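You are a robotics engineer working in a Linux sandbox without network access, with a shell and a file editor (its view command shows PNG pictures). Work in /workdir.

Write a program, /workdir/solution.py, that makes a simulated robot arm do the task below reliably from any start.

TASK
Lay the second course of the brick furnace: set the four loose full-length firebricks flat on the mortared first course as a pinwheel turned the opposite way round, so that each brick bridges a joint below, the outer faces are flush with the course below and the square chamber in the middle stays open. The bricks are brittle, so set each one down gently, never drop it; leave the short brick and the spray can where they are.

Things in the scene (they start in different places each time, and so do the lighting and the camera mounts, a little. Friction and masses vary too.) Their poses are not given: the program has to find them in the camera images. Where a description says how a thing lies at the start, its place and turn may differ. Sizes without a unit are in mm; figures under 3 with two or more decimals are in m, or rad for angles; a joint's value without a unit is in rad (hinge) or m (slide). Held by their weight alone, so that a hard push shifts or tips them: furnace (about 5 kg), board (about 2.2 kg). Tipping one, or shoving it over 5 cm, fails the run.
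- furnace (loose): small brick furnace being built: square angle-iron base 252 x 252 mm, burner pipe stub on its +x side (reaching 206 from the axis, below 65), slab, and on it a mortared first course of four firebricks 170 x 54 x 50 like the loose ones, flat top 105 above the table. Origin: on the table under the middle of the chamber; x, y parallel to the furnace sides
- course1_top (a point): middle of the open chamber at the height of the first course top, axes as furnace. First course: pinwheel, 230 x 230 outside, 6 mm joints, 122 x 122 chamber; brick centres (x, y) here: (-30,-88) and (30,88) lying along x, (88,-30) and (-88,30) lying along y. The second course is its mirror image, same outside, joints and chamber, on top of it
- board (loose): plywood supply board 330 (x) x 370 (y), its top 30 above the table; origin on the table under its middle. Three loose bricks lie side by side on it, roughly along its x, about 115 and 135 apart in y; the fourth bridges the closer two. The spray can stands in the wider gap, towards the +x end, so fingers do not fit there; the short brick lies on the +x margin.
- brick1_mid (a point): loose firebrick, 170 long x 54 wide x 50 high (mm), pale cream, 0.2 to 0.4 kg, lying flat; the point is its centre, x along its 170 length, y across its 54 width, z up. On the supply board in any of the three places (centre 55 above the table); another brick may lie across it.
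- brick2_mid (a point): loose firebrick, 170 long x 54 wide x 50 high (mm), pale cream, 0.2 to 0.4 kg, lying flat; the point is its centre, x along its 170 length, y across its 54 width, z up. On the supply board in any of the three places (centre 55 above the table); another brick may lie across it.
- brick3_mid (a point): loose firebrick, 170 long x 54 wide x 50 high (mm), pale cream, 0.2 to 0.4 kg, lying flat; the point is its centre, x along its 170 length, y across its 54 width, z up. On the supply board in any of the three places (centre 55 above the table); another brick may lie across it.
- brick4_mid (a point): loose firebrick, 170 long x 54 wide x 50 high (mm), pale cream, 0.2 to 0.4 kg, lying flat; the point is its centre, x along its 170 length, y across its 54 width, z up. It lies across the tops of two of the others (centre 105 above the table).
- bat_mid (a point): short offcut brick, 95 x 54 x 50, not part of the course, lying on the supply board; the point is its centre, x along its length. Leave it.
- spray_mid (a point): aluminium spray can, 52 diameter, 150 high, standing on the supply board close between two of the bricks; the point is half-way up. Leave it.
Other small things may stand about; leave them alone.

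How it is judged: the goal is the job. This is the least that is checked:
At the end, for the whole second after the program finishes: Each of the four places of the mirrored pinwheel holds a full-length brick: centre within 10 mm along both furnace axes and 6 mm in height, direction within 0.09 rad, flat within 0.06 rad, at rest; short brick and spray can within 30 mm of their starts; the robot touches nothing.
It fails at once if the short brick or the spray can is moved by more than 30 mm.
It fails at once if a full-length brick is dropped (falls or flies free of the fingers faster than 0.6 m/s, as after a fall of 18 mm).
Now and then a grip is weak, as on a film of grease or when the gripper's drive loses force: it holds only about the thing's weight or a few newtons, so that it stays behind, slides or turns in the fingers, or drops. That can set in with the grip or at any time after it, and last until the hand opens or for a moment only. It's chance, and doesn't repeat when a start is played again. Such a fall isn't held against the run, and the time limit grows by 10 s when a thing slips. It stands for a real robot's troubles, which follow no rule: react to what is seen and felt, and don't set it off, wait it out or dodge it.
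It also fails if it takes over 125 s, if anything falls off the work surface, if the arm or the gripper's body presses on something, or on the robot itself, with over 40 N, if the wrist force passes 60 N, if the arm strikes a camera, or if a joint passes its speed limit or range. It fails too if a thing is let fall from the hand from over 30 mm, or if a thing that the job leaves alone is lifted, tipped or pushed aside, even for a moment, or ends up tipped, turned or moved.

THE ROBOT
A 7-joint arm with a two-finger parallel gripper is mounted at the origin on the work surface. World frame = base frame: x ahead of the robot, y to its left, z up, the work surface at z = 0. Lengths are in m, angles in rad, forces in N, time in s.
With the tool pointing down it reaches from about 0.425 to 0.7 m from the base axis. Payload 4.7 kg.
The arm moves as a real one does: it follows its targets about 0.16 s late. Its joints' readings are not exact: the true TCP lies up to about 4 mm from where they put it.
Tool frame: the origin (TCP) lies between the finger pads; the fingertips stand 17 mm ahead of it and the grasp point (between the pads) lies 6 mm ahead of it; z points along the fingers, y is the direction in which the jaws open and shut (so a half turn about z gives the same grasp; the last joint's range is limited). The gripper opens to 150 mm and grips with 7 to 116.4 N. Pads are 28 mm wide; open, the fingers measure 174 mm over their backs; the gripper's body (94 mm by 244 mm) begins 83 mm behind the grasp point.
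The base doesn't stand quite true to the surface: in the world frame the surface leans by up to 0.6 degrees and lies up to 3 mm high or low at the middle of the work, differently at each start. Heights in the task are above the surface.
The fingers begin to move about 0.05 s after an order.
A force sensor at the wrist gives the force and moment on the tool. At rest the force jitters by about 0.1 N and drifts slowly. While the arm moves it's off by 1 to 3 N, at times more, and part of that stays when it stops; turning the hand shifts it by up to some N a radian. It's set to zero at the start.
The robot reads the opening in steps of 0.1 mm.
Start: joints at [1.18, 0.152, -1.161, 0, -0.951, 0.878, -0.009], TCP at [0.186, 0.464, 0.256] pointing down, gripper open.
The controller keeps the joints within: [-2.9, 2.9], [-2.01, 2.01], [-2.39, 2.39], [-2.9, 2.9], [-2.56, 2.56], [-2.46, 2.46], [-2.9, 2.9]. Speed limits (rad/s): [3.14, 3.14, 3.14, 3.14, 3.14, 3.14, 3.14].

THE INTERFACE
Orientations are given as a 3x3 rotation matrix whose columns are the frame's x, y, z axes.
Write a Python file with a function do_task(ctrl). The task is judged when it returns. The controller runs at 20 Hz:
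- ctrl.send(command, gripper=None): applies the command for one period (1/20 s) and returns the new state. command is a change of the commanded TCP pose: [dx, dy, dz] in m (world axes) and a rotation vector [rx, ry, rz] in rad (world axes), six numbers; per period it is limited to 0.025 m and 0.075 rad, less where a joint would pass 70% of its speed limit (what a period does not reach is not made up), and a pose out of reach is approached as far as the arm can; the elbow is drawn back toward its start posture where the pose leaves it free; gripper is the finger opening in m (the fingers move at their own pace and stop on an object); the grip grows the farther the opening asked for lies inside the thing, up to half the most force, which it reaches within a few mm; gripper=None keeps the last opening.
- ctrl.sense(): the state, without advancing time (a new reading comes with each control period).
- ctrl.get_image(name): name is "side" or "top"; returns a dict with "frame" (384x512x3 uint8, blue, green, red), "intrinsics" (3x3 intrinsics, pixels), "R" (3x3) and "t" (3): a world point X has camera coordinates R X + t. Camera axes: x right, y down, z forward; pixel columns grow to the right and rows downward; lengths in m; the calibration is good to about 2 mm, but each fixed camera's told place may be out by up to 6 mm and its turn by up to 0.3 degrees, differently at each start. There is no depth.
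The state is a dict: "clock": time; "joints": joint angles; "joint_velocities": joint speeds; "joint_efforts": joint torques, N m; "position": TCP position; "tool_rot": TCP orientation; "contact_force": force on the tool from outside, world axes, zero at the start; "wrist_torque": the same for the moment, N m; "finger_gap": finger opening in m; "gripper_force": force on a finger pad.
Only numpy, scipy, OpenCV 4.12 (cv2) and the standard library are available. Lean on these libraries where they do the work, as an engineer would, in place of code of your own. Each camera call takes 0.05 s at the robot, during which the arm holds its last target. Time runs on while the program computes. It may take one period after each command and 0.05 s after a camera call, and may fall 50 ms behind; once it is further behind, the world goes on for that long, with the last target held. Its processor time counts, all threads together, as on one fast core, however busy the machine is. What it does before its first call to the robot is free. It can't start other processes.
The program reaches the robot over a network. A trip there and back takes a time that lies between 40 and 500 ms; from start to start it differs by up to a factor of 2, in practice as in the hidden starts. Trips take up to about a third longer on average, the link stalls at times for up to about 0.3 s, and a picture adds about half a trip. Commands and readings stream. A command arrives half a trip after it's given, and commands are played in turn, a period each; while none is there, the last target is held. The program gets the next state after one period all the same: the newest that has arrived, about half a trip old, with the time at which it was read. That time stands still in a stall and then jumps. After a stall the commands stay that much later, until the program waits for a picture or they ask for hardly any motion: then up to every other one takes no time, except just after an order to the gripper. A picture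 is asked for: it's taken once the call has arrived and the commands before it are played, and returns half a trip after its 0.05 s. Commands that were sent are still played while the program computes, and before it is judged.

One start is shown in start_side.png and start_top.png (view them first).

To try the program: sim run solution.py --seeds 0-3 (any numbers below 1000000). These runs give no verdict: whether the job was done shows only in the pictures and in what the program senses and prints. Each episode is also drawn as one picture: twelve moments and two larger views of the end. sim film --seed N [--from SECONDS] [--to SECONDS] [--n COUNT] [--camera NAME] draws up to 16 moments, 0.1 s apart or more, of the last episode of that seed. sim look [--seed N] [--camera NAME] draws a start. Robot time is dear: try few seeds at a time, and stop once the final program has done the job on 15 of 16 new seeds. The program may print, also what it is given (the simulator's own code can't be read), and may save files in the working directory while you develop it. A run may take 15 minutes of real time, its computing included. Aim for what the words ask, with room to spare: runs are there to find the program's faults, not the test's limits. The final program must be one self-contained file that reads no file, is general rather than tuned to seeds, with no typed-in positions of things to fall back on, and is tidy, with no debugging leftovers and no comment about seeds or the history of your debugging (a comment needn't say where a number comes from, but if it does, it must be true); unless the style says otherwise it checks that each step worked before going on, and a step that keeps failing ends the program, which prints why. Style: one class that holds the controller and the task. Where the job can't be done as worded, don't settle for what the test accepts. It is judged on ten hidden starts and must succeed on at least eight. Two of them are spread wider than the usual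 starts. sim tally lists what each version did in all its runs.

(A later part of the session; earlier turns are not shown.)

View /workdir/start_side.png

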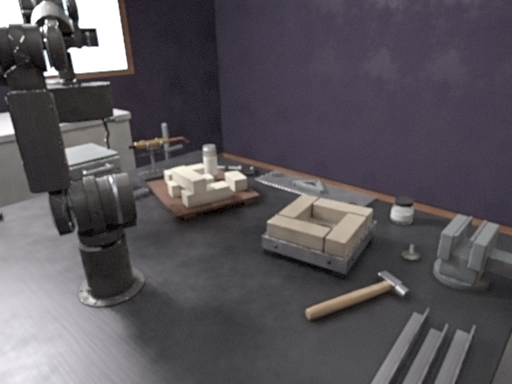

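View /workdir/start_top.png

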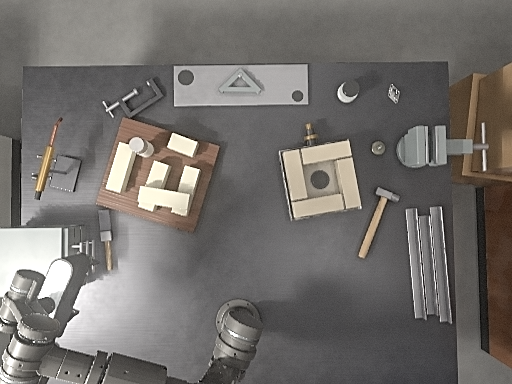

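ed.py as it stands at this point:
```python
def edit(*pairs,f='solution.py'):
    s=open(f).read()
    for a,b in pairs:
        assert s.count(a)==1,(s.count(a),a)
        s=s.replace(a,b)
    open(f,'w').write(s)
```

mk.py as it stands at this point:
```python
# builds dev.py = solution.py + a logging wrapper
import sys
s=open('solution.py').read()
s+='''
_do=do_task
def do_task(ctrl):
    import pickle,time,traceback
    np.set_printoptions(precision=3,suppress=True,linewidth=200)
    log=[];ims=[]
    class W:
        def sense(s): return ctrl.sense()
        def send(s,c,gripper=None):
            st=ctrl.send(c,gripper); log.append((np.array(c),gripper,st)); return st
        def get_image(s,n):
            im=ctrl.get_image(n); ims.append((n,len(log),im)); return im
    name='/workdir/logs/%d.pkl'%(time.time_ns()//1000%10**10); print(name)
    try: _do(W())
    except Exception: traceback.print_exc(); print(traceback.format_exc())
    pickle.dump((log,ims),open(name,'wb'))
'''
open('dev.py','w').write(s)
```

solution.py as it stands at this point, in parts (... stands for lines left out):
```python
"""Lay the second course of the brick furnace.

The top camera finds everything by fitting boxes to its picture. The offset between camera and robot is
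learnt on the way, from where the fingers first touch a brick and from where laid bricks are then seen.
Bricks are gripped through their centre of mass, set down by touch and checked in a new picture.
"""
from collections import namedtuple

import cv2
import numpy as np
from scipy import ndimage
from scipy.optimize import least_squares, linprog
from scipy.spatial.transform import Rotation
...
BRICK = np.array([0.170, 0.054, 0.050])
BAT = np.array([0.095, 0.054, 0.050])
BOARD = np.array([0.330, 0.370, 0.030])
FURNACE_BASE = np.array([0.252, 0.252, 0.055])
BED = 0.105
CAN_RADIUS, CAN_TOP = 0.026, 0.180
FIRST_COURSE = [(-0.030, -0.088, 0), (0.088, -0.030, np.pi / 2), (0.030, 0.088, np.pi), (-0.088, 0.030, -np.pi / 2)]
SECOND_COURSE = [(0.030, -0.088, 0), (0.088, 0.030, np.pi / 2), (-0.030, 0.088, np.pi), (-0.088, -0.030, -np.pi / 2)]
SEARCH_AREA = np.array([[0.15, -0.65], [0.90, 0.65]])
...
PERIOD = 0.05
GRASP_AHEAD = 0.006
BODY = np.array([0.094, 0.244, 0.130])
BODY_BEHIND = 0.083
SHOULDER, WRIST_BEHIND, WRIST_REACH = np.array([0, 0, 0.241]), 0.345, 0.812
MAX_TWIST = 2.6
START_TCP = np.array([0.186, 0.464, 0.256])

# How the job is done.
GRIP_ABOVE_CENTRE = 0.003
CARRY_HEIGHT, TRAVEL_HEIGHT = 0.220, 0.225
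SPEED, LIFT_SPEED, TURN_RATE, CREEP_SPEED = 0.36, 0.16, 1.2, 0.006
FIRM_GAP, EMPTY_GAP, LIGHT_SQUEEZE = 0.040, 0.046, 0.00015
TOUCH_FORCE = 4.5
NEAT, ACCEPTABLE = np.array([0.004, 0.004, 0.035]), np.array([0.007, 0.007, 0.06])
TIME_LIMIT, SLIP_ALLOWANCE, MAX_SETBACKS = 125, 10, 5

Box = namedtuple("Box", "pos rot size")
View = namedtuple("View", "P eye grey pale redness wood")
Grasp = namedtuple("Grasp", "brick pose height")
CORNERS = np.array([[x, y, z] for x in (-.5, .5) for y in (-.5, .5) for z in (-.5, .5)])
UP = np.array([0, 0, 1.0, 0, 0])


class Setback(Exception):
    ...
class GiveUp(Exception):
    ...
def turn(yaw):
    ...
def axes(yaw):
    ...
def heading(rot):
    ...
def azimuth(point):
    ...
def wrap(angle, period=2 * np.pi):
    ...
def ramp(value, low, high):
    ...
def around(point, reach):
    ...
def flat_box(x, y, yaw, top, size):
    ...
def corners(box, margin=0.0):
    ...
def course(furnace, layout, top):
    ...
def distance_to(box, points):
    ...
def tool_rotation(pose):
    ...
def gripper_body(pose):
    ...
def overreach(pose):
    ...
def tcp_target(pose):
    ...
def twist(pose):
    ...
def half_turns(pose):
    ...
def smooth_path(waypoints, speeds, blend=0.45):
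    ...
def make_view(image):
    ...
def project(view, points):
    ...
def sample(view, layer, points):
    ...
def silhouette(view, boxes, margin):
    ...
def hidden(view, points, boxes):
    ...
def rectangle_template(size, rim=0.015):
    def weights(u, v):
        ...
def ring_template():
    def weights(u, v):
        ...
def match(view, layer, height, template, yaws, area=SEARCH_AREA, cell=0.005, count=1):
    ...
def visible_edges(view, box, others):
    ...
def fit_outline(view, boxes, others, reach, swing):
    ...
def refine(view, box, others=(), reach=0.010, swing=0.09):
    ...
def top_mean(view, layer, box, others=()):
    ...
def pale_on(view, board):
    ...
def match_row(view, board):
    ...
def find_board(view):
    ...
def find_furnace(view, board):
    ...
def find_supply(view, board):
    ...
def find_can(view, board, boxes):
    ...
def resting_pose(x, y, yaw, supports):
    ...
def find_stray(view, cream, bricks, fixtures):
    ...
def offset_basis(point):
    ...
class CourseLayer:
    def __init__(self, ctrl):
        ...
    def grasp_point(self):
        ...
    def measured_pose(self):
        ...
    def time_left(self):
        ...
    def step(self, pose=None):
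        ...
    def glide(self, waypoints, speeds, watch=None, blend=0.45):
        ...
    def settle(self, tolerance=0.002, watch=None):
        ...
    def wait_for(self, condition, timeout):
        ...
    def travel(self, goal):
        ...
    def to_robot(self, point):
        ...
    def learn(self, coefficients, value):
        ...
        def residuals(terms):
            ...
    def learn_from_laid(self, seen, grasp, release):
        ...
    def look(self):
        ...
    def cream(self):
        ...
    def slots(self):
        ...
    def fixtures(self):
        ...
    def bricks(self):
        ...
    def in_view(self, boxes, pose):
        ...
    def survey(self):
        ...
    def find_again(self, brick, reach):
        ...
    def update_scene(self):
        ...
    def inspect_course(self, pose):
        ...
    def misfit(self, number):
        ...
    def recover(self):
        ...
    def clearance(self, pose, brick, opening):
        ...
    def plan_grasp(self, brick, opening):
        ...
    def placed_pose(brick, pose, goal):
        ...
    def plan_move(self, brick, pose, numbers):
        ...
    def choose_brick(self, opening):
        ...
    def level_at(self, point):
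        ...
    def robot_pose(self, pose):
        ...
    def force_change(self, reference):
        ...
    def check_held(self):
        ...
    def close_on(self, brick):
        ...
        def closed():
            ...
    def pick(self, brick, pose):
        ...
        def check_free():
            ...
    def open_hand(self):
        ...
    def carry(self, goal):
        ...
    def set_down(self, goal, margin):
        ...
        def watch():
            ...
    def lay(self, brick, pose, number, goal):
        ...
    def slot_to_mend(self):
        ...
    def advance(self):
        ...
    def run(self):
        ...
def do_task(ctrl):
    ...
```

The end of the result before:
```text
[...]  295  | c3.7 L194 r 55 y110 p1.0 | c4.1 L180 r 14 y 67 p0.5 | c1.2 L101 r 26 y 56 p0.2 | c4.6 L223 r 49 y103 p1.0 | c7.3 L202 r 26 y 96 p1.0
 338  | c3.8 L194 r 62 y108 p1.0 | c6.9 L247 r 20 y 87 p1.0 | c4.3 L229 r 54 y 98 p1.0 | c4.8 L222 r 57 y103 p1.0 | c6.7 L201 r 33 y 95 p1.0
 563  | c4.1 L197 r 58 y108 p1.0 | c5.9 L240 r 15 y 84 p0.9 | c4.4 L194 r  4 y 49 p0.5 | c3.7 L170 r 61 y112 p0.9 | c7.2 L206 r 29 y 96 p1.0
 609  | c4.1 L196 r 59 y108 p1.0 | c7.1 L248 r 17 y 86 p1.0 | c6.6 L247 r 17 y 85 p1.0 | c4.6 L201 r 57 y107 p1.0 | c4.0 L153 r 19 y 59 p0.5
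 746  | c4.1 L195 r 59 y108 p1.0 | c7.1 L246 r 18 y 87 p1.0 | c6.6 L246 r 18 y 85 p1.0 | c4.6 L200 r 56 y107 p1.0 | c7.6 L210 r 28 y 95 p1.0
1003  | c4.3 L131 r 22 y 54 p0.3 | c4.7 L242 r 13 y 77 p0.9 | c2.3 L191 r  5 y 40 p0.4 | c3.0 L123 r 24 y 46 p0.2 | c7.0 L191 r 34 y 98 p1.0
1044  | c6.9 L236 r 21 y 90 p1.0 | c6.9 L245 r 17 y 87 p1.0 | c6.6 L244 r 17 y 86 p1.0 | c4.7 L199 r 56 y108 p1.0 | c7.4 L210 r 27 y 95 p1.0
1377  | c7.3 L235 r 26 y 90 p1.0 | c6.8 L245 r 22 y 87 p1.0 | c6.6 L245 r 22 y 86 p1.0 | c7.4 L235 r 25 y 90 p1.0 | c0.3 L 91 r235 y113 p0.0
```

```bash
cd /workdir; sed -n '/^class CourseLayer/,$p' solution.py; sed -n '/^def make_view/,/^def project/p' solution.py; sim tally
```

```text
class CourseLayer:
    def __init__(self, ctrl):
        self.ctrl = ctrl
        self.state = ctrl.sense()
        self.deadline = self.state["clock"] + TIME_LIMIT
        self.opening = self.state["finger_gap"]
        self.pose = np.r_[START_TCP - (0, 0, GRASP_AHEAD), heading(self.state["tool_rot"]), 0]
        self.target = tcp_target(self.pose)
        self.view = self.board = self.furnace = self.bat = self.can = self.tan_limit = None
        self.loose = []               # bricks still to be laid
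        self.laid = {}                # slot number -> brick in it
        self.unchecked = {}           # slot number -> (grasp, hand pose at release), until seen in a picture
        self.equations = []           # (coefficients, value) on the terms of the camera-to-robot offset
        self.offset_terms = np.zeros(6)
        self.bed_level = None         # how much higher than nominal the furnace is, relative to the board
        self.setbacks = 0

    # ---- moving

    def grasp_point(self):
        return self.state["position"] + GRASP_AHEAD * self.state["tool_rot"][:, 2]

    def measured_pose(self):
        yaw = self.pose[3] + wrap(heading(self.state["tool_rot"]) - self.pose[3])
        return np.r_[self.grasp_point(), yaw, self.pose[4]]

    def time_left(self):
        return self.deadline - self.state["clock"]

    def step(self, pose=None):
        """Command one period toward a hand pose, within the controller's limits."""
        if pose is not None:
            self.pose = np.array(pose)
        (position, rot), (old_position, old_rot) = tcp_target(self.pose), self.target
        shift, spin = position - old_position, Rotation.from_matrix(rot @ old_rot.T).as_rotvec()
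        shift *= 0.024 / max(np.linalg.norm(shift), 0.024)
        spin *= 0.072 / max(np.linalg.norm(spin), 0.072)
        self.target = old_position + shift, Rotation.from_rotvec(spin).as_matrix() @ old_rot
        self.state = self.ctrl.send(np.r_[shift, spin], self.opening)

    def glide(self, waypoints, speeds, watch=None, blend=0.45):
        for pose in smooth_path([self.pose, *waypoints], speeds, blend):
            self.step(pose)
            if watch:
                watch()

    def settle(self, tolerance=0.002, watch=None):
        """Wait until the arm is at its target, making up any motion that the controller has dropped."""
        for _ in range(3):
            since, place = self.state["clock"], self.state["position"]
            while self.state["clock"] - since < 0.9:
                miss = np.linalg.norm(self.state["position"] - self.target[0])
                skew = Rotation.from_matrix(self.state["tool_rot"] @ self.target[1].T).magnitude()
                if miss < tolerance and skew < 0.01 + 2 * tolerance:
                    return
                if np.linalg.norm(self.state["position"] - place) > 0.002:
                    since, place = self.state["clock"], self.state["position"]
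                self.step()
                if watch:
                    watch()
            print("RESYNC", self.state["position"] - self.target[0], skew)
            self.target = self.state["position"].copy(), self.state["tool_rot"].copy()
        raise Setback("the arm does not reach its target")

    def wait_for(self, condition, timeout):
        start = self.state["clock"]
        while not condition():
            if self.state["clock"] - start > timeout:
                return False
            self.step()
        return True

    def travel(self, goal):
        """Move the empty hand to a pose at travel height, on an arc round the base."""
        start = np.r_[self.pose[:2], max(self.pose[2], TRAVEL_HEIGHT), self.pose[3:]]
        share = np.linspace(0, 1, 7)[:, None]
        arc = start + share * (goal - start)
        radius = np.hypot(*start[:2]) + share * (np.hypot(*goal[:2]) - np.hypot(*start[:2]))
        angle = azimuth(start) + share * (azimuth(goal) - azimuth(start))
        arc[:, :2] = radius * np.hstack([np.cos(angle), np.sin(angle)])
        self.glide(arc, np.r_[LIFT_SPEED, np.full(6, SPEED)])

    # ---- camera and robot

    def to_robot(self, point):
        return point[:2] + offset_basis(point) @ self.offset_terms

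    def learn(self, coefficients, value):
        """Add one measurement of the camera-to-robot offset and solve for it again."""
        self.equations.append((coefficients, value))
        a, b = (np.array(column) / 0.001 for column in zip(*self.equations))

        def residuals(terms):
            misfit = a @ terms - b
            return np.r_[misfit / (1 + (misfit / 2) ** 2) ** 0.25, terms]
        self.offset_terms = least_squares(residuals, self.offset_terms).x
        print("   learn", np.round(b - a @ self.offset_terms, 1), "off b", 1000 * (self.to_robot(self.board.pos) - self.board.pos[:2]), "f", 1000 * (self.to_robot(self.furnace) - self.furnace[:2]))

    def learn_from_laid(self, seen, grasp, release):
        """A brick lies centred between the jaws, and as far along them as it was when picked up."""
        (along, across), (picked_along, _) = axes(release[3]), axes(grasp.pose[3])
        miss = release[:2] - seen.pos[:2]
        self.learn(across @ offset_basis(seen.pos), across @ miss)
        self.learn(along @ offset_basis(seen.pos) - picked_along @ offset_basis(grasp.brick.pos),
                   along @ miss - picked_along @ (grasp.pose[:2] - grasp.brick.pos[:2]))

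    # ---- looking

    def look(self):
        self.view = make_view(self.ctrl.get_image("top"))
        self.state = self.ctrl.sense()

    def cream(self):
        """The layer of loose-brick colour, as against the first course's tan."""
        return self.view.pale * ramp(self.view.redness, self.tan_limit + 0.008, self.tan_limit - 0.008)

    def slots(self):
        return course(self.furnace, SECOND_COURSE, BED + BRICK[2])

    def fixtures(self):
        return [self.board, flat_box(*self.furnace, FURNACE_BASE[2], FURNACE_BASE),
                *course(self.furnace, FIRST_COURSE, BED)]

    def bricks(self):
        return [*self.loose, *self.laid.values(), self.bat]

    def in_view(self, boxes, pose):
        """Whether the arm at a pose leaves the boxes open to the top camera."""
        arm = Box(np.r_[pose[:2] / 2, pose[2] + 0.40], turn(azimuth(pose)),
                  np.array([np.hypot(*pose[:2]) + 0.12, 0.19, 0.2]))
        points = np.vstack([corners(box, 0.006) for box in boxes])
        return not hidden(self.view, points, [arm, gripper_body(pose)]).any()

    def survey(self):
        self.look()
        self.board = find_board(self.view)
        self.furnace = find_furnace(self.view, self.board)
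        self.loose, self.bat = find_supply(self.view, self.board)
        self.can = find_can(self.view, self.board, self.bricks())
        groups = self.loose, course(self.furnace, FIRST_COURSE, BED)
        self.tan_limit = np.mean([[top_mean(self.view, self.view.redness, b) for b in group] for group in groups])

    def find_again(self, brick, reach):
        """A known brick in the latest picture, or None if it is no longer there."""
        others = [b for b in self.bricks() if b is not brick]
        seen, contrast = refine(self.view, brick, others + self.fixtures(), reach)
        print("   again", np.round(1000 * (seen.pos - brick.pos), 1), round(contrast, 1), round(top_mean(self.view, self.cream(), seen, others), 2))
        return seen if contrast > 2.5 and top_mean(self.view, self.cream(), seen, others) > 0.8 else None

    def update_scene(self):
        """Take a picture and update every brick that the arm leaves in view; returns whether all were found."""
        self.look()
        count = len(self.bricks())
        for number, brick in list(self.laid.items()):
            if self.in_view([brick], self.pose):
                seen = self.laid[number] = self.find_again(brick, 0.018 if number in self.unchecked else 0.007)
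                laying = self.unchecked.pop(number, None)
                if seen is None:
                    del self.laid[number]
                elif laying:
                    self.learn_from_laid(seen, *laying)
                    print("   slot", number, "error", np.round(1000 * self.misfit(number), 1), "yawdiff", wrap(heading(seen.rot) - laying[1][3], np.pi))
        found = [self.find_again(b, 0.007) if self.in_view([b], self.pose) else b for b in self.loose]
        self.loose = [b for b in found if b is not None]
        return len(self.bricks()) == count

    def inspect_course(self, pose):
        """Check the laid bricks from a hand pose, swung aside as far as it takes to uncover them."""
        swing = 0.04 * np.sign(self.board.pos[1] - self.furnace[1])
        while not self.in_view(list(self.laid.values()), pose):
            pose = np.r_[turn(swing) @ pose[:3], pose[3] + swing, pose[4]]
        self.travel(pose)
        self.settle(0.02)
        if not self.update_scene():
            raise Setback("a brick is not where it was left")

    def misfit(self, number):
        """How a laid brick lies in its slot: along, across and turned."""
        slot, brick = self.slots()[number], self.laid[number]
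        shift = (brick.pos - slot.pos) @ slot.rot
        return np.abs(np.r_[shift[:2], wrap(heading(brick.rot) - heading(slot.rot), np.pi)])

    def recover(self):
        """Swing the arm clear of the bench and account for all four bricks."""
        self.opening = 0.085
        spot = START_TCP * (1, np.copysign(1, self.pose[1]), 1)
        self.travel(min(half_turns(np.r_[spot, azimuth(spot), 0]), key=lambda p: abs(p[3] - self.pose[3])))
        self.settle(0.02)
        self.update_scene()
        while len(self.loose) + len(self.laid) < 4:
            stray = find_stray(self.view, self.cream(), self.bricks(), self.fixtures())
            print("   stray", stray)
            if stray is None:
                raise Setback("a brick cannot be found")
            self.loose.insert(0, stray)
            for number, slot in enumerate(self.slots()):
                aligned = abs(stray.rot[:, 0] @ slot.rot[:, 0]) > 0.95 and stray.rot[2, 2] > 0.99
                if number not in self.laid and aligned and np.linalg.norm(stray.pos - slot.pos) < 0.025:
                    self.laid[number] = self.loose.pop(0)

    # ---- planning

    def clearance(self, pose, brick, opening):
        """The least room round the open fingers and the gripper's body, less the room wanted."""
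        rot, others = tool_rotation(pose), [b for b in self.bricks() if b is not brick] + self.fixtures()
        finger = np.array([(x, side * (opening / 2 + y), z) for x in (-0.014, 0, 0.014) for side in (-1, 1)
                           for y in (0, 0.012) for z in (0.011, -0.015, -0.04, -0.07)]) @ rot.T + pose[:3]
        body = gripper_body(pose)
        face = np.array([(x, y, 0.5) for x in (-.5, 0, .5) for y in np.linspace(-.5, .5, 9)]) * BODY @ rot.T + body.pos
        rim = np.linspace(0, 2 * np.pi, 16, endpoint=False)
        can = np.array([(*(self.can + CAN_RADIUS * axes(a)[0]), z) for a in rim for z in np.arange(CAN_TOP, 0.1, -0.02)])
        return min(distance_to(body, can).min() - 0.014,
                   np.linalg.norm(finger[:, :2] - self.can, axis=1).min() - CAN_RADIUS - 0.010,
                   min(distance_to(b, finger).min() for b in others) - 0.004,
                   min(distance_to(b, face).min() for b in others) - 0.008)

    def plan_grasp(self, brick, opening):
        """A hand pose on a brick: through its centre and upright, or as near to that as there is room for."""
        yaw, slope = heading(brick.rot), -np.arcsin(brick.rot[2, 0])
        options = [(shift, lean) for shift in np.arange(-0.05, 0.051, 0.005) for lean in np.arange(-0.35, 0.36, 0.05)]
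        best = -np.inf, None
        for shift, lean in sorted(options, key=lambda o: abs(o[0]) / 0.02 + abs(o[1]) / 0.35):
            pose = np.r_[brick.pos + brick.rot @ (shift, 0, GRIP_ABOVE_CENTRE), yaw, slope + lean]
            room = self.clearance(pose, brick, opening)
            if room >= 0:
                return pose, room
            if room > best[0]:
                best = room, pose
        return best[1], best[0]

    @staticmethod
    def placed_pose(brick, pose, goal):
        """The hand pose that holds a brick at a goal box, given the pose that holds it where it lies."""
        held = (pose[:3] - brick.pos) @ brick.rot
        yaw = pose[3] - heading(brick.rot)
        lean = pose[4] + np.cos(yaw) * np.arcsin(brick.rot[2, 0])
        return np.r_[goal.pos + goal.rot @ (held[0], 0, held[2]), heading(goal.rot) + yaw, lean]

    def plan_move(self, brick, pose, numbers):
        """The best (slot number, grasp pose, goal box) for a brick: little turning, far slots first, in reach."""
        plans = []
        for number in numbers:
            slot = self.slots()[number]
            for grip in half_turns(pose):
                for goal in slot, slot._replace(rot=slot.rot @ turn(np.pi)):
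                    end = self.placed_pose(brick, grip, goal)
                    end[3] = grip[3] + wrap(end[3] - grip[3])
                    cost = 0.3 * abs(grip[3] - self.pose[3]) + abs(end[3] - grip[3])
                    cost += 100 * (abs(twist(end)) > MAX_TWIST)
                    cost += 60 * max(overreach(end + 0.05 * UP), 0) - 5 * np.linalg.norm(slot.pos - self.board.pos)
                    plans.append((cost, number, grip, goal))
        return min(plans, key=lambda plan: plan[0])[1:]

    def choose_brick(self, opening):
        """The next loose brick and its grasp: the highest first, else one with room for the hand."""
        best = None
        for brick in sorted(self.loose, key=lambda b: (-round(b.pos[2] / 0.01), np.linalg.norm(b.pos[:2] - self.furnace[:2]))):
            pose, room = self.plan_grasp(brick, opening)
            if room >= 0:
                return brick, pose
            if best is None or room > best[0]:
                best = room, brick, pose
        if best[0] < -0.003:
            raise Setback("there is no room for the fingers at any loose brick")
        return best[1:]

    # ---- handling

    def level_at(self, point):
        on_furnace = np.linalg.norm(point[:2] - self.furnace[:2]) < 0.16
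        return (self.bed_level or 0.0) if on_furnace else 0.0

    def robot_pose(self, pose):
        return np.r_[self.to_robot(pose), pose[2] + self.level_at(pose), pose[3:]]

    def force_change(self, reference):
        return self.state["contact_force"] - reference

    def check_held(self):
        if self.state["finger_gap"] < EMPTY_GAP:
            self.deadline += SLIP_ALLOWANCE
            raise Setback("the brick slipped out of the fingers")

    def close_on(self, brick):
        """Close slowly, noting where the first finger touches, then grip firmly."""
        history = [self.state]
        while self.opening > FIRM_GAP:
            self.opening = max(self.opening - 0.0025, FIRM_GAP)
            self.step()
            history.append(self.state)

        def closed():
            history.append(self.state)
            return self.state["gripper_force"] > 40 or self.state["finger_gap"] < EMPTY_GAP
        self.wait_for(closed, 1.2)
        width = self.state["finger_gap"]
        print("   grip", width, self.state["gripper_force"])
        if not EMPTY_GAP < width < BRICK[1] + 0.003:
            raise Setback(f"the fingers closed to {1000 * width:.0f} mm, which is not a brick's width")
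        first = next((i for i, s in enumerate(history) if s["gripper_force"] > 0.05), 0)
        pushing = [s for s in history[first:] if s["finger_gap"] > width + 0.001]
        if first > 2:
            across, moment_axis = axes(self.pose[3])[1], tool_rotation(self.pose)[:, 0]
            before, during = (np.mean([s["wrist_torque"] @ moment_axis for s in states])
                              for states in (history[:first][-5:], pushing or history[first:first + 1]))
            gap = np.mean([s["finger_gap"] for s in history[first - 1:first + 1]])
            aside = np.sign(during - before) * (gap - width) / 2 if pushing else 0.0
            print("   pinch", aside, during - before, len(pushing))
            self.learn(across @ offset_basis(brick.pos), across @ (history[first]["position"][:2] - brick.pos[:2]
                       + GRASP_AHEAD * history[first]["tool_rot"][:2, 2]) + aside)

    def pick(self, brick, pose):
        """Go down on a brick from above and grip it."""
        goal = self.robot_pose(pose)
        self.travel(np.r_[goal[:2], TRAVEL_HEIGHT, goal[3:]])
        self.settle(0.008)
        reference = self.state["contact_force"]

        def check_free():
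            if np.linalg.norm(self.force_change(reference)) > 12:
                raise Setback("the hand touched something on its way down")
        self.glide([goal], LIFT_SPEED, check_free, blend=0.6)
        self.settle(0.002, check_free)
        self.close_on(brick)
        for _ in range(2):
            if self.state["gripper_force"] > 40:
                break
            print("The grip is weak; gripping again.")
            self.open_hand()
            self.close_on(brick)
        return Grasp(brick, self.measured_pose(), self.grasp_point()[2] - goal[2])

    def open_hand(self):
        self.opening = 0.078
        if not self.wait_for(lambda: self.state["finger_gap"] > 0.060, 2.0):
            raise GiveUp("the fingers do not open")

    def carry(self, goal):
        """Lift the brick and take it over to a pose, passing on the near side of the can."""
        along, across = axes(heading(self.board.rot))
        away = self.pose[:2] - self.can
        veer = 0.012 * np.sign(away @ across) * across * (np.linalg.norm(away) < 0.15)
        start = np.r_[self.pose[:2] + veer, goal[2], self.pose[3:]]
        path = [self.pose + 0.008 * UP, np.r_[start[:2], self.pose[2] + 0.06, start[3:]], start]
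        if (start[:2] - self.can) @ across * ((goal[:2] - self.can) @ across) < 0:
            via = self.can - 0.13 * along
            if (start[:2] - via) @ along > 0:
                path.append(np.r_[start[:2] - 0.7 * ((start[:2] - via) @ along) * along, start[2:]])
            share = abs((start[:2] - via) @ across) / abs((start[:2] - goal[:2]) @ across)
            between = start + share * (goal - start)
            if (between[:2] - via) @ along > 0:
                path.append(np.r_[via, between[2:]])
        speeds = np.r_[0.03, LIFT_SPEED, LIFT_SPEED, np.full(len(path) - 2, SPEED)]
        self.glide([*path, goal], speeds, self.check_held, blend=0.55)
        self.settle(0.004, self.check_held)

    def set_down(self, goal, margin):
        """Lower the brick to `margin` above the goal, creep on until it is felt to rest, and let go."""
        reference, width = self.state["contact_force"], self.state["finger_gap"]

        def watch():
            self.check_held()
            # With a light grip, a brick that has slid or turned in the fingers is pushed back, not crushed.
            if self.pose[2] < goal[2] + 0.012:
                self.opening = width - LIGHT_SQUEEZE
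        if self.pose[2] > goal[2] + 0.05:
            entry = np.r_[self.pose[:2], goal[2] + 0.04, goal[3:]]
            self.glide([entry, goal + (margin + 0.008) * UP, goal + margin * UP], np.array([0.12, 0.07, 0.03]), watch)
        else:
            self.glide([goal + margin * UP], 0.03, watch)
        while self.force_change(reference)[2] < TOUCH_FORCE or self.grasp_point()[2] > self.pose[2] + 0.012:
            if self.pose[2] < goal[2] - 0.016:
                raise Setback("the brick was not felt to come to rest")
            self.step(self.pose - CREEP_SPEED * PERIOD * UP)
        rest = self.grasp_point()[2]
        print("   touch", 1000 * (rest - goal[2]), 1000 * (self.pose[2] - goal[2]), self.force_change(reference), self.state["gripper_force"])
        self.glide([np.r_[self.pose[:2], rest, self.pose[3:]]], 0.05, blend=0.15)
        for _ in range(4):
            self.step()
        self.opening, release = 0.078, self.measured_pose()
        start = self.state["clock"]
        while self.state["finger_gap"] < width + 0.001 and self.state["clock"] - start < 2:
            release = self.measured_pose()
            self.step()
        self.open_hand()
        return release

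    def lay(self, brick, pose, number, goal):
        """Move a brick into a slot."""
        in_slot = self.laid.get(number) is brick
        print("LAY", round(self.state["clock"], 1), number, in_slot, np.round(pose, 3))
        grasp = self.pick(brick, pose)
        self.loose = [b for b in self.loose if b is not brick]
        self.laid.pop(number, None)
        # The grasp has refined the offset, so the brick's place in the hand is worked out afresh.
        held = np.r_[pose[:2] + grasp.pose[:2] - self.to_robot(pose), pose[2] + grasp.height, pose[3:]]
        end = self.robot_pose(self.placed_pose(brick, held, goal))
        end[3] = pose[3] + wrap(end[3] - pose[3])
        if in_slot:
            self.glide([self.pose + 0.007 * UP, end + 0.007 * UP], 0.03, self.check_held)
            self.settle(0.002, self.check_held)
        else:
            # Coming in a little outward and ahead opens the joints to both neighbours.
            aside = self.slots()[number].rot[:2, :2] @ (0.005, -0.005)
            self.carry(np.r_[end[:2] + aside, CARRY_HEIGHT + self.level_at(end), end[3:]])
        release = self.set_down(end, 0.005 if self.bed_level is None else 0.0015)
        if self.bed_level is None:
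            self.bed_level = np.clip(release[2] - end[2], -0.008, 0.008)
        self.laid[number], self.unchecked[number] = goal, (grasp, release)
        self.glide([np.r_[self.pose[:2], TRAVEL_HEIGHT, self.pose[3:]]], LIFT_SPEED)

    # ---- the job

    def slot_to_mend(self):
        """The worst laid brick that wants setting again, as far as time allows; None if there is none."""
        spare = self.time_left() - 19 * len(self.loose)
        limit = NEAT if spare > 22 else ACCEPTABLE
        ratios = {n: (self.misfit(n) / limit).max() for n in self.laid if n not in self.unchecked}
        return max(ratios, key=ratios.get) if ratios and max(ratios.values()) > 1 else None

    def advance(self):
        """Lay or mend one brick; returns False once the course is complete and checked."""
        opening = 0.082 if self.equations else 0.096
        if self.loose:
            if self.unchecked and not self.update_scene():
                raise Setback("a loose brick is not where it was")
            brick, pose = self.choose_brick(opening)
            number, pose, goal = self.plan_move(brick, pose, [n for n in range(4) if n not in self.laid])
            self.opening = opening
        else:
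            pose = self.pose
        if self.unchecked:
            self.inspect_course(np.r_[self.to_robot(pose), TRAVEL_HEIGHT, pose[3:]])
        faulty = self.slot_to_mend()
        if faulty is not None:
            brick, self.opening = self.laid[faulty], 0.078
            number, pose, goal = self.plan_move(brick, self.plan_grasp(brick, self.opening)[0], [faulty])
        elif not self.loose:
            return False
        if self.time_left() < 10:
            raise GiveUp("time has run out")
        self.lay(brick, pose, number, goal)
        return True

    def run(self):
        surveyed, upset = False, False
        while True:
            try:
                if not surveyed:
                    self.survey()
                    surveyed = True
                elif upset:
                    self.recover()
                upset = False
                if not self.advance():
                    worst = np.max([self.misfit(n) for n in self.laid], axis=0)
                    print(f"Second course laid: within {1000 * worst[:2].max():.1f} mm and {worst[2]:.3f} rad as seen.")
                    return
            except Setback as setback:
                print(f"Setback at {self.state['clock']:.1f} s: {setback}.")
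                upset, self.setbacks = True, self.setbacks + 1
                if self.setbacks > MAX_SETBACKS:
                    raise GiveUp(f"too many setbacks, the last being that {setback}")


def do_task(ctrl):
    try:
        CourseLayer(ctrl).run()
    except GiveUp as reason:
        print(f"Stopped: {reason}.")
def make_view(image):
    """Calibration and colour layers of a picture: pale is any firebrick, wood is the board."""
    frame = image["frame"].astype(np.float32)
    blue, green, red = cv2.split(cv2.GaussianBlur(frame, (0, 0), 0.7))
    level = (blue + green + red) / 3 + 10
    yellowness, redness = (green - blue) / level, (red - green) / level
    yellowness -= np.median(yellowness[::4, ::4])
    redness -= np.median(redness[::4, ::4])
    brown = ramp(redness - yellowness, 0.005, 0.03)
    return View(P=image["intrinsics"] @ np.column_stack([image["R"], image["t"]]),
                eye=-image["R"].T @ image["t"],
                grey=cv2.GaussianBlur(cv2.cvtColor(frame, cv2.COLOR_BGR2GRAY), (0, 0), 0.6),
                pale=ramp(yellowness, 0.025, 0.05) * ramp(level, 110, 150) * (1 - brown),
                redness=redness, wood=ramp(redness, 0.025, 0.05) * brown)


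def project(view, points):
version 1, grab.py: 12 runs, on seeds 0-11; peak wrist force 0 N, highest fall 0 mm, largest shift of a thing to be left alone 0 mm
version 2, probe.py: 1 runs, on seeds 0; peak wrist force 9 N, highest fall 1 mm, largest shift of a thing to be left alone 2 mm
version 3, dev.py: 2 runs, on seeds 0-1; peak wrist force 17 N, highest fall 0 mm, largest shift of a thing to be left alone 0 mm
version 4, dev.py: 4 runs, on seeds 1-4; peak wrist force 18 N, highest fall 0 mm, largest shift of a thing to be left alone 0 mm
The program as it stands hasn't run.
```

```bash
cd /workdir; python3 - <<'E'
from ed import edit
edit(
('"P eye grey pale redness wood"','"P eye tint grey pale redness wood"'),
("from collections import namedtuple","from collections import deque, namedtuple"),
('''def make_view(image):
    """Calibration and colour layers of a picture: pale is any firebrick, wood is the board."""''',
'''def make_view(image, tint=None):
    """Calibration and colour layers of a picture: pale is any firebrick, wood is the board.

    The tint of the light is taken from the mostly grey scene unless it is given.
    """'''),
("""    yellowness -= np.median(yellowness[::4, ::4])
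    redness -= np.median(redness[::4, ::4])
""","""    tint = tint or (np.median(yellowness[::4, ::4]), np.median(redness[::4, ::4]))
    yellowness, redness = yellowness - tint[0], redness - tint[1]
"""),
("""eye=-image["R"].T @ image["t"],""","""eye=-image["R"].T @ image["t"], tint=tint,"""),
("""make_view(self.ctrl.get_image("top"))""","""make_view(self.ctrl.get_image("top"), self.view and self.view.tint)"""),
("""        print("   again", np.round(1000 * (seen.pos - brick.pos), 1), round(contrast, 1), round(top_mean(self.view, self.cream(), seen, others), 2))
        return seen if contrast > 2.5 and top_mean(self.view, self.cream(), seen, others) > 0.8 else None
""","""        pale, redness = (top_mean(self.view, layer, seen, others) for layer in (self.view.pale, self.view.redness))
        is_tan = self.on_furnace(seen.pos) and redness > self.tan_limit + 0.003
        if contrast < 5 or pale < 0.85 or is_tan: print("   AGAIN", np.round(1000 * (seen.pos - brick.pos), 1), contrast, pale, redness, self.tan_limit)
        return seen if contrast > 3.5 and pale > 0.6 and not is_tan else None
"""),
("""    def level_at(self, point):
        on_furnace = np.linalg.norm(point[:2] - self.furnace[:2]) < 0.16
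        return (self.bed_level or 0.0) if on_furnace else 0.0
""","""    def on_furnace(self, point):
        return np.linalg.norm(point[:2] - self.furnace[:2]) < 0.16

    def level_at(self, point):
        return (self.bed_level or 0.0) if self.on_furnace(point) else 0.0
"""),
("""        self.opening = self.state["finger_gap"]
""","""        self.forces = deque([self.state["contact_force"]], maxlen=3)
        self.opening = self.state["finger_gap"]
"""),
("""self.ctrl.send(np.r_[shift, spin], self.opening)
""","""self.ctrl.send(np.r_[shift, spin], self.opening)
        self.forces.append(self.state["contact_force"])
"""),
("""    def force_change(self, reference):
        return self.state["contact_force"] - reference

""",""),
("""    def time_left(self):""",'''    def force(self):
        """The force on the tool, without single-reading spikes."""
        return np.median(self.forces, axis=0)

    def time_left(self):'''),
("""        reference = self.state["contact_force"]

        def check_free():
            if np.linalg.norm(self.force_change(reference)) > 12:""","""        reference = self.force()

        def check_free():
            if np.linalg.norm(self.force() - reference) > 12:"""),
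("""        if self.state["finger_gap"] < EMPTY_GAP:
            self.deadline += SLIP_ALLOWANCE
""","""        if self.state["finger_gap"] < EMPTY_GAP:
            self.holding = None
            self.deadline += SLIP_ALLOWANCE
"""),
("""        self.setbacks = 0
""","""        self.holding = None           # the grasp, while a brick is in the hand
        self.setbacks = 0
"""),
("""        return Grasp(brick, self.measured_pose(), self.grasp_point()[2] - goal[2])
""","""        self.holding = Grasp(brick, self.measured_pose(), self.grasp_point()[2] - goal[2])
        self.loose = [b for b in self.loose if b is not brick]
        self.laid = {number: b for number, b in self.laid.items() if b is not brick}
        return self.holding
"""),
("""        self.loose = [b for b in self.loose if b is not brick]
        self.laid.pop(number, None)
""",""),
("""self.state["gripper_force"] > 40 or""","""self.state["gripper_force"] > FIRM_FORCE or"""),
("""if self.state["gripper_force"] > 40:""","""if self.state["gripper_force"] > FIRM_FORCE:"""),
("TOUCH_FORCE = 4.5","FIRM_FORCE, TOUCH_FORCE = 40, 4.0"),
("""        self.glide([*path, goal], speeds, self.check_held, blend=0.55)
""","""        floor = self.pose[2]

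        def watch():
            self.check_held()
            if self.state["gripper_force"] < FIRM_FORCE and self.pose[2] < floor + 0.09:
                raise Setback("the grip weakened on lifting")
        self.glide([*path, goal], speeds, watch, blend=0.55)
"""),
("""        self.opening = 0.085
        spot""","""        if self.holding:
            self.put_back()
        self.opening = 0.085
        spot"""),
("""    def lay(self, brick""",'''    def put_back(self):
        """Return the brick in the hand to where it was picked up."""
        origin = self.holding.pose
        if np.linalg.norm(self.pose[:2] - origin[:2]) > 0.02:
            self.glide([np.r_[p[:2], CARRY_HEIGHT, p[3:]] for p in (self.pose, origin)], LIFT_SPEED, self.check_held)
        self.set_down(origin, 0.001)

    def lay(self, brick'''),
("self.grasp_point()[2] - goal[2])\n        self.loose","self.grasp_point()[2] - goal[2])\n        self.loose"),
("""            brick, pose = self.choose_brick(opening)""","""            brick, pose = self.choose_brick(opening)"""),
("key=lambda b: (-round(b.pos[2] / 0.01), np.linalg.norm(b.pos[:2] - self.furnace[:2]))","key=lambda b: (-round(b.pos[2], 2), -distance_to(b, np.r_[self.can, 0.06]))"),
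('"""The next loose brick and its grasp: the highest first, else one with room for the hand."""','''"""The next loose brick that the hand has room for, and its grasp.

        The highest goes first; those by the can go last, when the camera's offset is well known.
        """'''),
("opening = 0.082 if self.equations else 0.096","opening = 0.082 if len(self.laid) > 1 else 0.096"),
("""        return np.abs(np.r_[shift[:2], wrap(heading(brick.rot) - heading(slot.rot), np.pi)])""","""        self.signed = shift
        return np.abs(np.r_[shift[:2], wrap(heading(brick.rot) - heading(slot.rot), np.pi)])"""),
('''np.round(1000 * self.misfit(number), 1), "yawdiff"''','''np.round(1000 * self.misfit(number), 1), np.round(1000*self.signed,1), "yawdiff"'''),
)
s=open('solution.py').read()
a=s.index("    def set_down");b=s.index("    def put_back")
s=s[:a]+'''    def set_down(self, goal, margin):
        """Lower the brick to `margin` above the goal, creep on until it is felt to rest, and let go.

        Returns the hand's pose as the fingers left the brick.
        """
        reference, width = self.force(), self.state["finger_gap"]

        def watch():
            self.check_held()
            # Under a light grip, a brick that has slid or turned in the fingers is pushed back without much force.
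            if self.pose[2] < goal[2] + 0.012 and self.state["gripper_force"] > FIRM_FORCE:
                self.opening = width - LIGHT_SQUEEZE
        path, speeds = [goal + margin * UP], [0.03]
        if self.pose[2] > goal[2] + 0.02:
            path, speeds = [goal + (margin + 0.008) * UP, *path], [0.07, *speeds]
        if self.pose[2] > goal[2] + 0.05:
            path, speeds = [np.r_[self.pose[:2], goal[2] + 0.04, goal[3:]], *path], [0.12, *speeds]
        self.glide(path, np.array(speeds), watch)
        # Past the deepest level that the support can have, the brick is down even if a weak grip hides the touch.
        while self.pose[2] > goal[2] - 0.014:
            if (self.force() - reference)[2] > TOUCH_FORCE and self.grasp_point()[2] < self.pose[2] + 0.012:
                break
            self.step(self.pose - CREEP_SPEED * PERIOD * UP)
        rest = self.grasp_point()[2]
        print("   touch", 1000 * (rest - goal[2]), 1000 * (self.pose[2] - goal[2]), self.force() - reference, self.state["gripper_force"])
        if rest > goal[2] + margin + 0.015:
            raise Setback("the brick came to rest too high")
        self.glide([np.r_[self.pose[:2], rest, self.pose[3:]]], 0.05, blend=0.15)
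        for _ in range(4):
            self.step()
        return self.open_hand()

'''+s[b:]
a=s.index("    def open_hand");b=s.index("    def carry")
s=s[:a]+'''    def open_hand(self):
        """Let go; returns the hand's pose at the last moment that it was closed."""
        self.opening, self.holding = WORKING_GAP, None
        start, width, release = self.state["clock"], self.state["finger_gap"], self.measured_pose()
        while self.state["finger_gap"] < BRICK[1] + 0.006:
            if self.state["finger_gap"] < width + 0.001:
                release = self.measured_pose()
            if self.state["clock"] - start > 3:
                raise GiveUp("the fingers do not open")
            self.step()
        return release

'''+s[b:]
s=s.replace("FIRM_GAP, EMPTY_GAP, LIGHT_SQUEEZE = ","WIDE_GAP, WORKING_GAP, FIRM_GAP, EMPTY_GAP, LIGHT_SQUEEZE = 0.096, 0.080, ")
s=s.replace("opening = 0.082 if len(self.laid) > 1 else 0.096","opening = WORKING_GAP if len(self.laid) > 1 else WIDE_GAP").replace("self.laid[faulty], 0.078","self.laid[faulty], WORKING_GAP").replace("self.opening = 0.085","self.opening = WORKING_GAP")
open('solution.py','w').write(s)
E
python3 mk.py; sim run dev.py --seeds 5-10 | grep -v -e learn -e ' grip 0.05[34].* 5[5-8]'
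```

```text
seed 5: ran (72.41 s, 0.67 s of it while the program computed)
  peaks (forces smoothed over 0.04 s; joint_speed as a share of its limit): {'wrist_N': 12.51, 'joint_speed': 0.54}
  printed:
    /workdir/logs/6089061243.pkl
    LAY 0.3 1 False [ 0.583 -0.248  0.108 -1.393  0.   ]
       pinch 0.003661249999999998 0.21113152235267452 4
       touch 5.027195835713178 1.7000000000000903 [ 0.27  -0.472  4.424] 16.234319508075714
       slot 1 error [ 1.5  6.9 13.9] [ 1.5 -6.9  0. ] yawdiff -0.014436745729522471
    LAY 17.5 1 True [ 0.71   0.291  0.133 -1.815  0.   ]
       pinch 0.0 0.04029611762007401 0
       touch -0.07523773021736457 -3.8999999999999035 [-0.114 -0.219  5.197] 20.07033884525299
       slot 1 error [0.3 0.5 0. ] [ 0.3 -0.5  0. ] yawdiff 0.001814223331503939
    LAY 29.9 2 False [ 0.579 -0.308  0.058 -2.919  0.   ]
       pinch 0.0037370000000000007 0.11656739354547636 4
       touch 3.2951839398288607 -1.1999999999999234 [ 0.459 -0.589  6.059] 15.374431014060974
       slot 2 error [ 0.1  0.4 20.9] [-0.1 -0.4  0. ] yawdiff -0.01869117446505797
    LAY 44.5 0 False [ 0.539 -0.057  0.058 -2.9    0.2  ]
       pinch -0.0018432500000000011 -0.07783688425274043 2
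       touch -3.0267751043150657 -5.999999999999867 [-1.065 -1.073  4.788] 16.836595237255096
       slot 0 error [1.5 0.2 4.8] [1.5 0.2 0. ] yawdiff -0.007212195473535132
    LAY 57.9 3 False [ 0.54  -0.194  0.058 -2.992  0.   ]
       pinch 0.0 -0.19899596815387965 0
       touch -0.878983917811299 -4.199999999999898 [-0.632 -0.887  5.26 ] 18.116490840911865
       slot 3 error [0.6 0.6 9.1] [-0.6  0.6  0. ] yawdiff -0.009145419991813064
    Second course laid: within 1.3 mm and 0.023 rad as seen.
seed 6: ran (71.05 s, 0.77 s of it while the program computed)
  peaks (forces smoothed over 0.04 s; joint_speed as a share of its limit): {'wrist_N': 22.5, 'joint_speed': 0.3}
  printed:
    /workdir/logs/6089036477.pkl
    LAY 0.3 3 False [ 0.549 -0.265  0.108 -1.511  0.   ]
       pinch 0.0 -0.005349696911029329 0
       touch 1.5382639963533729 -2.1999999999998687 [-0.822 -0.342  6.117] 16.02965623140335
       slot 3 error [ 2.6  1.3 13.2] [-2.6 -1.3  0. ] yawdiff 0.01836100419491693
    LAY 17.9 2 False [ 0.562 -0.325  0.058 -3.151  0.   ]
       pinch -0.006362999999999994 -0.23320972201735182 5
       touch 0.48960403095532623 -2.999999999999919 [ 0.274 -0.506  5.041] 15.55470585823059
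       slot 2 error [ 5.2  0.9 16.1] [-5.2 -0.9  0. ] yawdiff -0.009290880742495844
    LAY 32.4 2 True [ 0.47   0.297  0.133 -3.255  0.   ]
       pinch 0.0 0.17625351113091942 0
       touch -0.029685777284599313 -4.499999999999865 [-1.013 -1.253  8.748] 15.417450964450836
       slot 2 error [ 1.3  0.5 18. ] [ 1.3 -0.5  0. ] yawdiff -0.011908304147821624
    LAY 43.6 0 False [ 0.553 -0.068  0.058 -3.077  0.   ]
       pinch 0.0 -0.11113075049333387 0
       touch -0.4334664893344553 -3.299999999999942 [-0.385 -1.252  4.542] 16.079251170158386
       slot 0 error [1.2 0.3 4.8] [1.2 0.3 0. ] yawdiff -0.0012326966996702993
    LAY 56.4 1 False [ 0.591 -0.202  0.058 -3.15   0.15 ]
       pinch 0.0 -0.09089113243401589 0
       touch 0.2152578024590679 -3.899999999999876 [-0.901 -1.46   5.307] 14.932071715593338
       slot 1 error [ 1.3  2.  13.9] [-1.3 -2.   0. ] yawdiff -0.0010534272952478219
    Second course laid: within 2.2 mm and 0.018 rad as seen.
seed 7: ran (61.23 s, 0.75 s of it while the program computed)
  peaks (forces smoothed over 0.04 s; joint_speed as a share of its limit): {'wrist_N': 18.39, 'joint_speed': 0.6}
  printed:
    /workdir/logs/6089037243.pkl
    LAY 0.3 3 False [ 0.457  0.156  0.108 -1.542  0.   ]
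       pinch -0.001944249999999998 -0.09328109946077512 2
       touch -4.018141850232748 -8.499999999999758 [-0.78  -0.678  4.398] 17.1046382188797
       slot 3 error [0.8 1.8 0. ] [ 0.8 -1.8  0. ] yawdiff -0.0008867213036323207
    LAY 17.3 0 False [ 0.448  0.101  0.058 -3.149  0.   ]
       pinch -0.006034750000000002 -0.21562286227960428 5
       touch 1.131934078439728 -2.999999999999919 [0.002 0.076 4.487] 14.58486557006836
       slot 0 error [ 1.7  0.4 10.1] [1.7 0.4 0. ] yawdiff -0.01095350671637263
    LAY 32.5 2 False [ 0.454  0.355  0.058 -3.055  0.1  ]
       pinch 0.0011614999999999993 0.30385406848606017 1
       touch 0.11175035794200316 -2.999999999999919 [-1.434  1.775  4.944] 14.763005822896957
       AGAIN [0.6 1.3 0. ] 4.901592074436774 1.0 0.035191096 0.045989394
       slot 2 error [ 0.3  1.4 13.9] [-0.3 -1.4  0. ] yawdiff -0.014827174487880512
    LAY 46.8 1 False [ 0.444  0.218  0.058 -3.151  0.   ]
       pinch 0.0 -0.051323896960054 0
       touch 1.44547875064166 -2.399999999999902 [-0.269  0.434  4.435] 13.646468371152878
       slot 1 error [ 2.4  0.3 12. ] [ 2.4 -0.3  0. ] yawdiff -0.011953727662651126
    Second course laid: within 2.4 mm and 0.012 rad as seen.
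seed 8: ran (76.87 s, 0.67 s of it while the program computed)
  peaks (forces smoothed over 0.04 s; joint_speed as a share of its limit): {'wrist_N': 16.6, 'joint_speed': 0.53}
  printed:
    /workdir/logs/6089036528.pkl
    LAY 0.3 1 False [ 0.519 -0.411  0.108 -1.721  0.   ]
       pinch 0.002196750000000001 0.09835971559103983 3
       touch -0.7639620899406729 -4.5999999999998264 [ 0.8  -1.15  4.41] 14.301922470331192
       slot 1 error [1.1 4.6 4.8] [ 1.1 -4.6  0. ] yawdiff -0.0022876677126539846
    LAY 20.5 1 True [ 0.588  0.246  0.133 -4.493 -0.   ]
       pinch 0.0 -0.008143830907666124 0
       touch 0.03167283749319627 -4.799999999999888 [0.313 0.008 6.073] 15.73482871055603
       slot 1 error [0.3 0.3 2.9] [-0.3 -0.3  0. ] yawdiff -0.0006532909128180719
    LAY 34.1 2 False [ 0.525 -0.468  0.058 -3.224  0.   ]
       pinch -0.00707 -0.1743130375106501 7
       touch 0.4079611980430109 -2.999999999999919 [ 0.438 -1.858  5.366] 15.426599085330963
       slot 2 error [ 0.1  0.4 15.1] [ 0.1 -0.4  0. ] yawdiff -0.012477911301910005
    LAY 49.3 0 False [ 0.496 -0.255  0.058 -3.154  0.   ]
       pinch 0.0 -0.07359522666518924 0
       touch 0.5827125651699516 -3.299999999999914 [-1.    -2.118  4.219] 16.766509115695953
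       slot 0 error [1.2 0.9 7.2] [ 1.2 -0.9  0. ] yawdiff -0.004922023340226289
    LAY 62.6 3 False [ 0.52  -0.348  0.058 -3.233  0.   ]
       pinch 0.0 0.0075233012217121 0
       touch 0.9517423660780622 -2.0999999999999353 [-0.563 -0.095  4.782] 17.408756911754608
       slot 3 error [0.5 1.3 9.1] [-0.5  1.3  0. ] yawdiff -0.015164625934796838
    Second course laid: within 1.4 mm and 0.017 rad as seen.
seed 9: ran (82.66 s, 1.21 s of it while the program computed)
  peaks (forces smoothed over 0.04 s; joint_speed as a share of its limit): {'wrist_N': 11.76, 'joint_speed': 0.59}
  printed:
    /workdir/logs/6141089434.pkl
    LAY 0.3 3 False [ 0.547  0.211  0.108 -1.472  0.   ]
       pinch -0.01052925 -0.18412712740143827 8
    Setback at 5.5 s: the grip weakened on lifting.
       touch -12.540655386407515 -14.299999999999729 [ 1.163  0.372 -0.272] 8.575234115123749
       stray Box(pos=array([0.557, 0.211, 0.105]), rot=array([[-0.082, -0.997,  0.   ],
           [ 0.997, -0.082,  0.   ],
           [ 0.   ,  0.   ,  1.   ]]), size=array([0.17 , 0.054, 0.05 ]))
    LAY 12.2 3 False [ 0.557  0.211  0.108 -1.489  0.   ]
       pinch 0.0 -0.0012486383417637439 0
    Setback at 17.2 s: the grip weakened on lifting.
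       touch -12.558035808522327 -14.299999999999729 [-1.183  0.222  0.307] 7.86203496158123
       stray Box(pos=array([0.557, 0.211, 0.105]), rot=array([[-0.074, -0.997,  0.   ],
           [ 0.997, -0.074,  0.   ],
           [ 0.   ,  0.   ,  1.   ]]), size=array([0.17 , 0.054, 0.05 ]))
    LAY 23.9 3 False [ 0.557  0.211  0.108 -1.497  0.   ]
       pinch 0.0 -0.014699885334014158 0
       touch 2.843625457943477 -0.09999999999987796 [-0.336  1.5    4.157] 14.380663186311722
       slot 3 error [ 1.1  3.3 13.2] [-1.1 -3.3  0. ] yawdiff -0.009399868695621372
    LAY 39.1 0 False [ 0.503  0.149  0.058 -3.194  0.   ]
       pinch -0.0016412500000000003 -0.16104822176288497 1
       touch -0.7679194021556757 -4.7999999999999154 [-0.265 -0.778  4.634] 16.094141006469727
       slot 0 error [0.5 0.3 5.3] [0.5 0.3 0. ] yawdiff -0.0028684183125271545
    LAY 54.2 2 False [ 0.499  0.39   0.058 -2.784  0.15 ]
       pinch 0.0 0.11850633966542742 0
       touch -0.09283350501215759 -2.999999999999919 [-1.13  0.87  4.79] 17.740564942359924
       slot 2 error [ 1.6  2.6 22.3] [-1.6 -2.6  0. ] yawdiff -0.018086823230929028
    LAY 68.3 1 False [ 0.522  0.267  0.058 -3.236  0.15 ]
       pinch 0.0011362500000000018 0.15695987815533333 2
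       touch -1.0875179319551342 -4.79999999999986 [-0.167  0.585  5.713] 19.26463633775711
       AGAIN [0.6 4.  0. ] 4.946700800064037 1.0 0.033830088 0.046342377
       slot 1 error [3.8 1.5 4.3] [ 3.8 -1.5  0. ] yawdiff -0.002144332199598864
    Second course laid: within 3.8 mm and 0.009 rad as seen.
seed 10: ran (77.37 s, 0.64 s of it while the program computed)
  peaks (forces smoothed over 0.04 s; joint_speed as a share of its limit): {'wrist_N': 23.04, 'joint_speed': 0.33}
  printed:
    /workdir/logs/6147520836.pkl
    LAY 0.3 3 False [ 0.515 -0.377  0.108 -1.652  0.   ]
       pinch 0.002020000000000001 0.163314746001931 1
       touch 2.830151055516539 -0.9999999999998621 [ 0.123 -1.417  4.991] 15.491158962249756
       slot 3 error [ 0.1  5.2 12. ] [-0.1  5.2  0. ] yawdiff -0.002604238326911812
    LAY 19.0 3 True [ 0.438  0.199  0.133 -1.869  0.   ]
       pinch -0.0015907500000000019 -0.18846164125381495 1
       touch 0.012659541582471512 -4.499999999999893 [-0.77  -0.689  6.139] 16.295715272426605
       slot 3 error [0.5 0.2 1.9] [0.5 0.2 0. ] yawdiff 0.00830218841221253
    LAY 32.5 2 False [ 0.547 -0.44   0.058 -3.202  0.   ]
       pinch 0.0 -0.18451329958362028 0
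       touch 0.25491011551528886 -3.599999999999881 [ 0.989 -2.51   4.533] 19.732628166675568
       slot 2 error [0.3 2.7 9.1] [-0.3 -2.7  0. ] yawdiff -0.0037682350857055624
    LAY 48.6 0 False [ 0.542 -0.325  0.058 -3.165  0.15 ]
       pinch -0.001514999999999999 -0.39419624128683894 1
       touch -1.2958304011113086 -4.799999999999888 [-1.151 -0.933  5.209] 19.173974990844727
       slot 0 error [2.4 0.6 2.9] [2.4 0.6 0. ] yawdiff -0.005654393228753385
    LAY 62.5 1 False [ 0.545 -0.196  0.058 -3.209  0.1  ]
       pinch -0.0011362500000000018 -0.37513598769313145 1
       touch -1.1713956861146846 -5.999999999999867 [-1.263 -3.027  5.353] 16.96949154138565
       slot 1 error [ 0.  2. 12.] [-0. -2.  0.] yawdiff -0.005818965537944365
    Second course laid: within 2.7 mm and 0.012 rad as seen.
seed 5 drawn, picture: /workdir/pics/film_25_5.png
seed 6 drawn, picture: /workdir/pics/film_25_6.png
seed 7 drawn, picture: /workdir/pics/film_25_7.png
seed 8 drawn, picture: /workdir/pics/film_25_8.png
seed 9 drawn, picture: /workdir/pics/film_25_9.png
seed 10 drawn, picture: /workdir/pics/film_25_10.png
6 run
```

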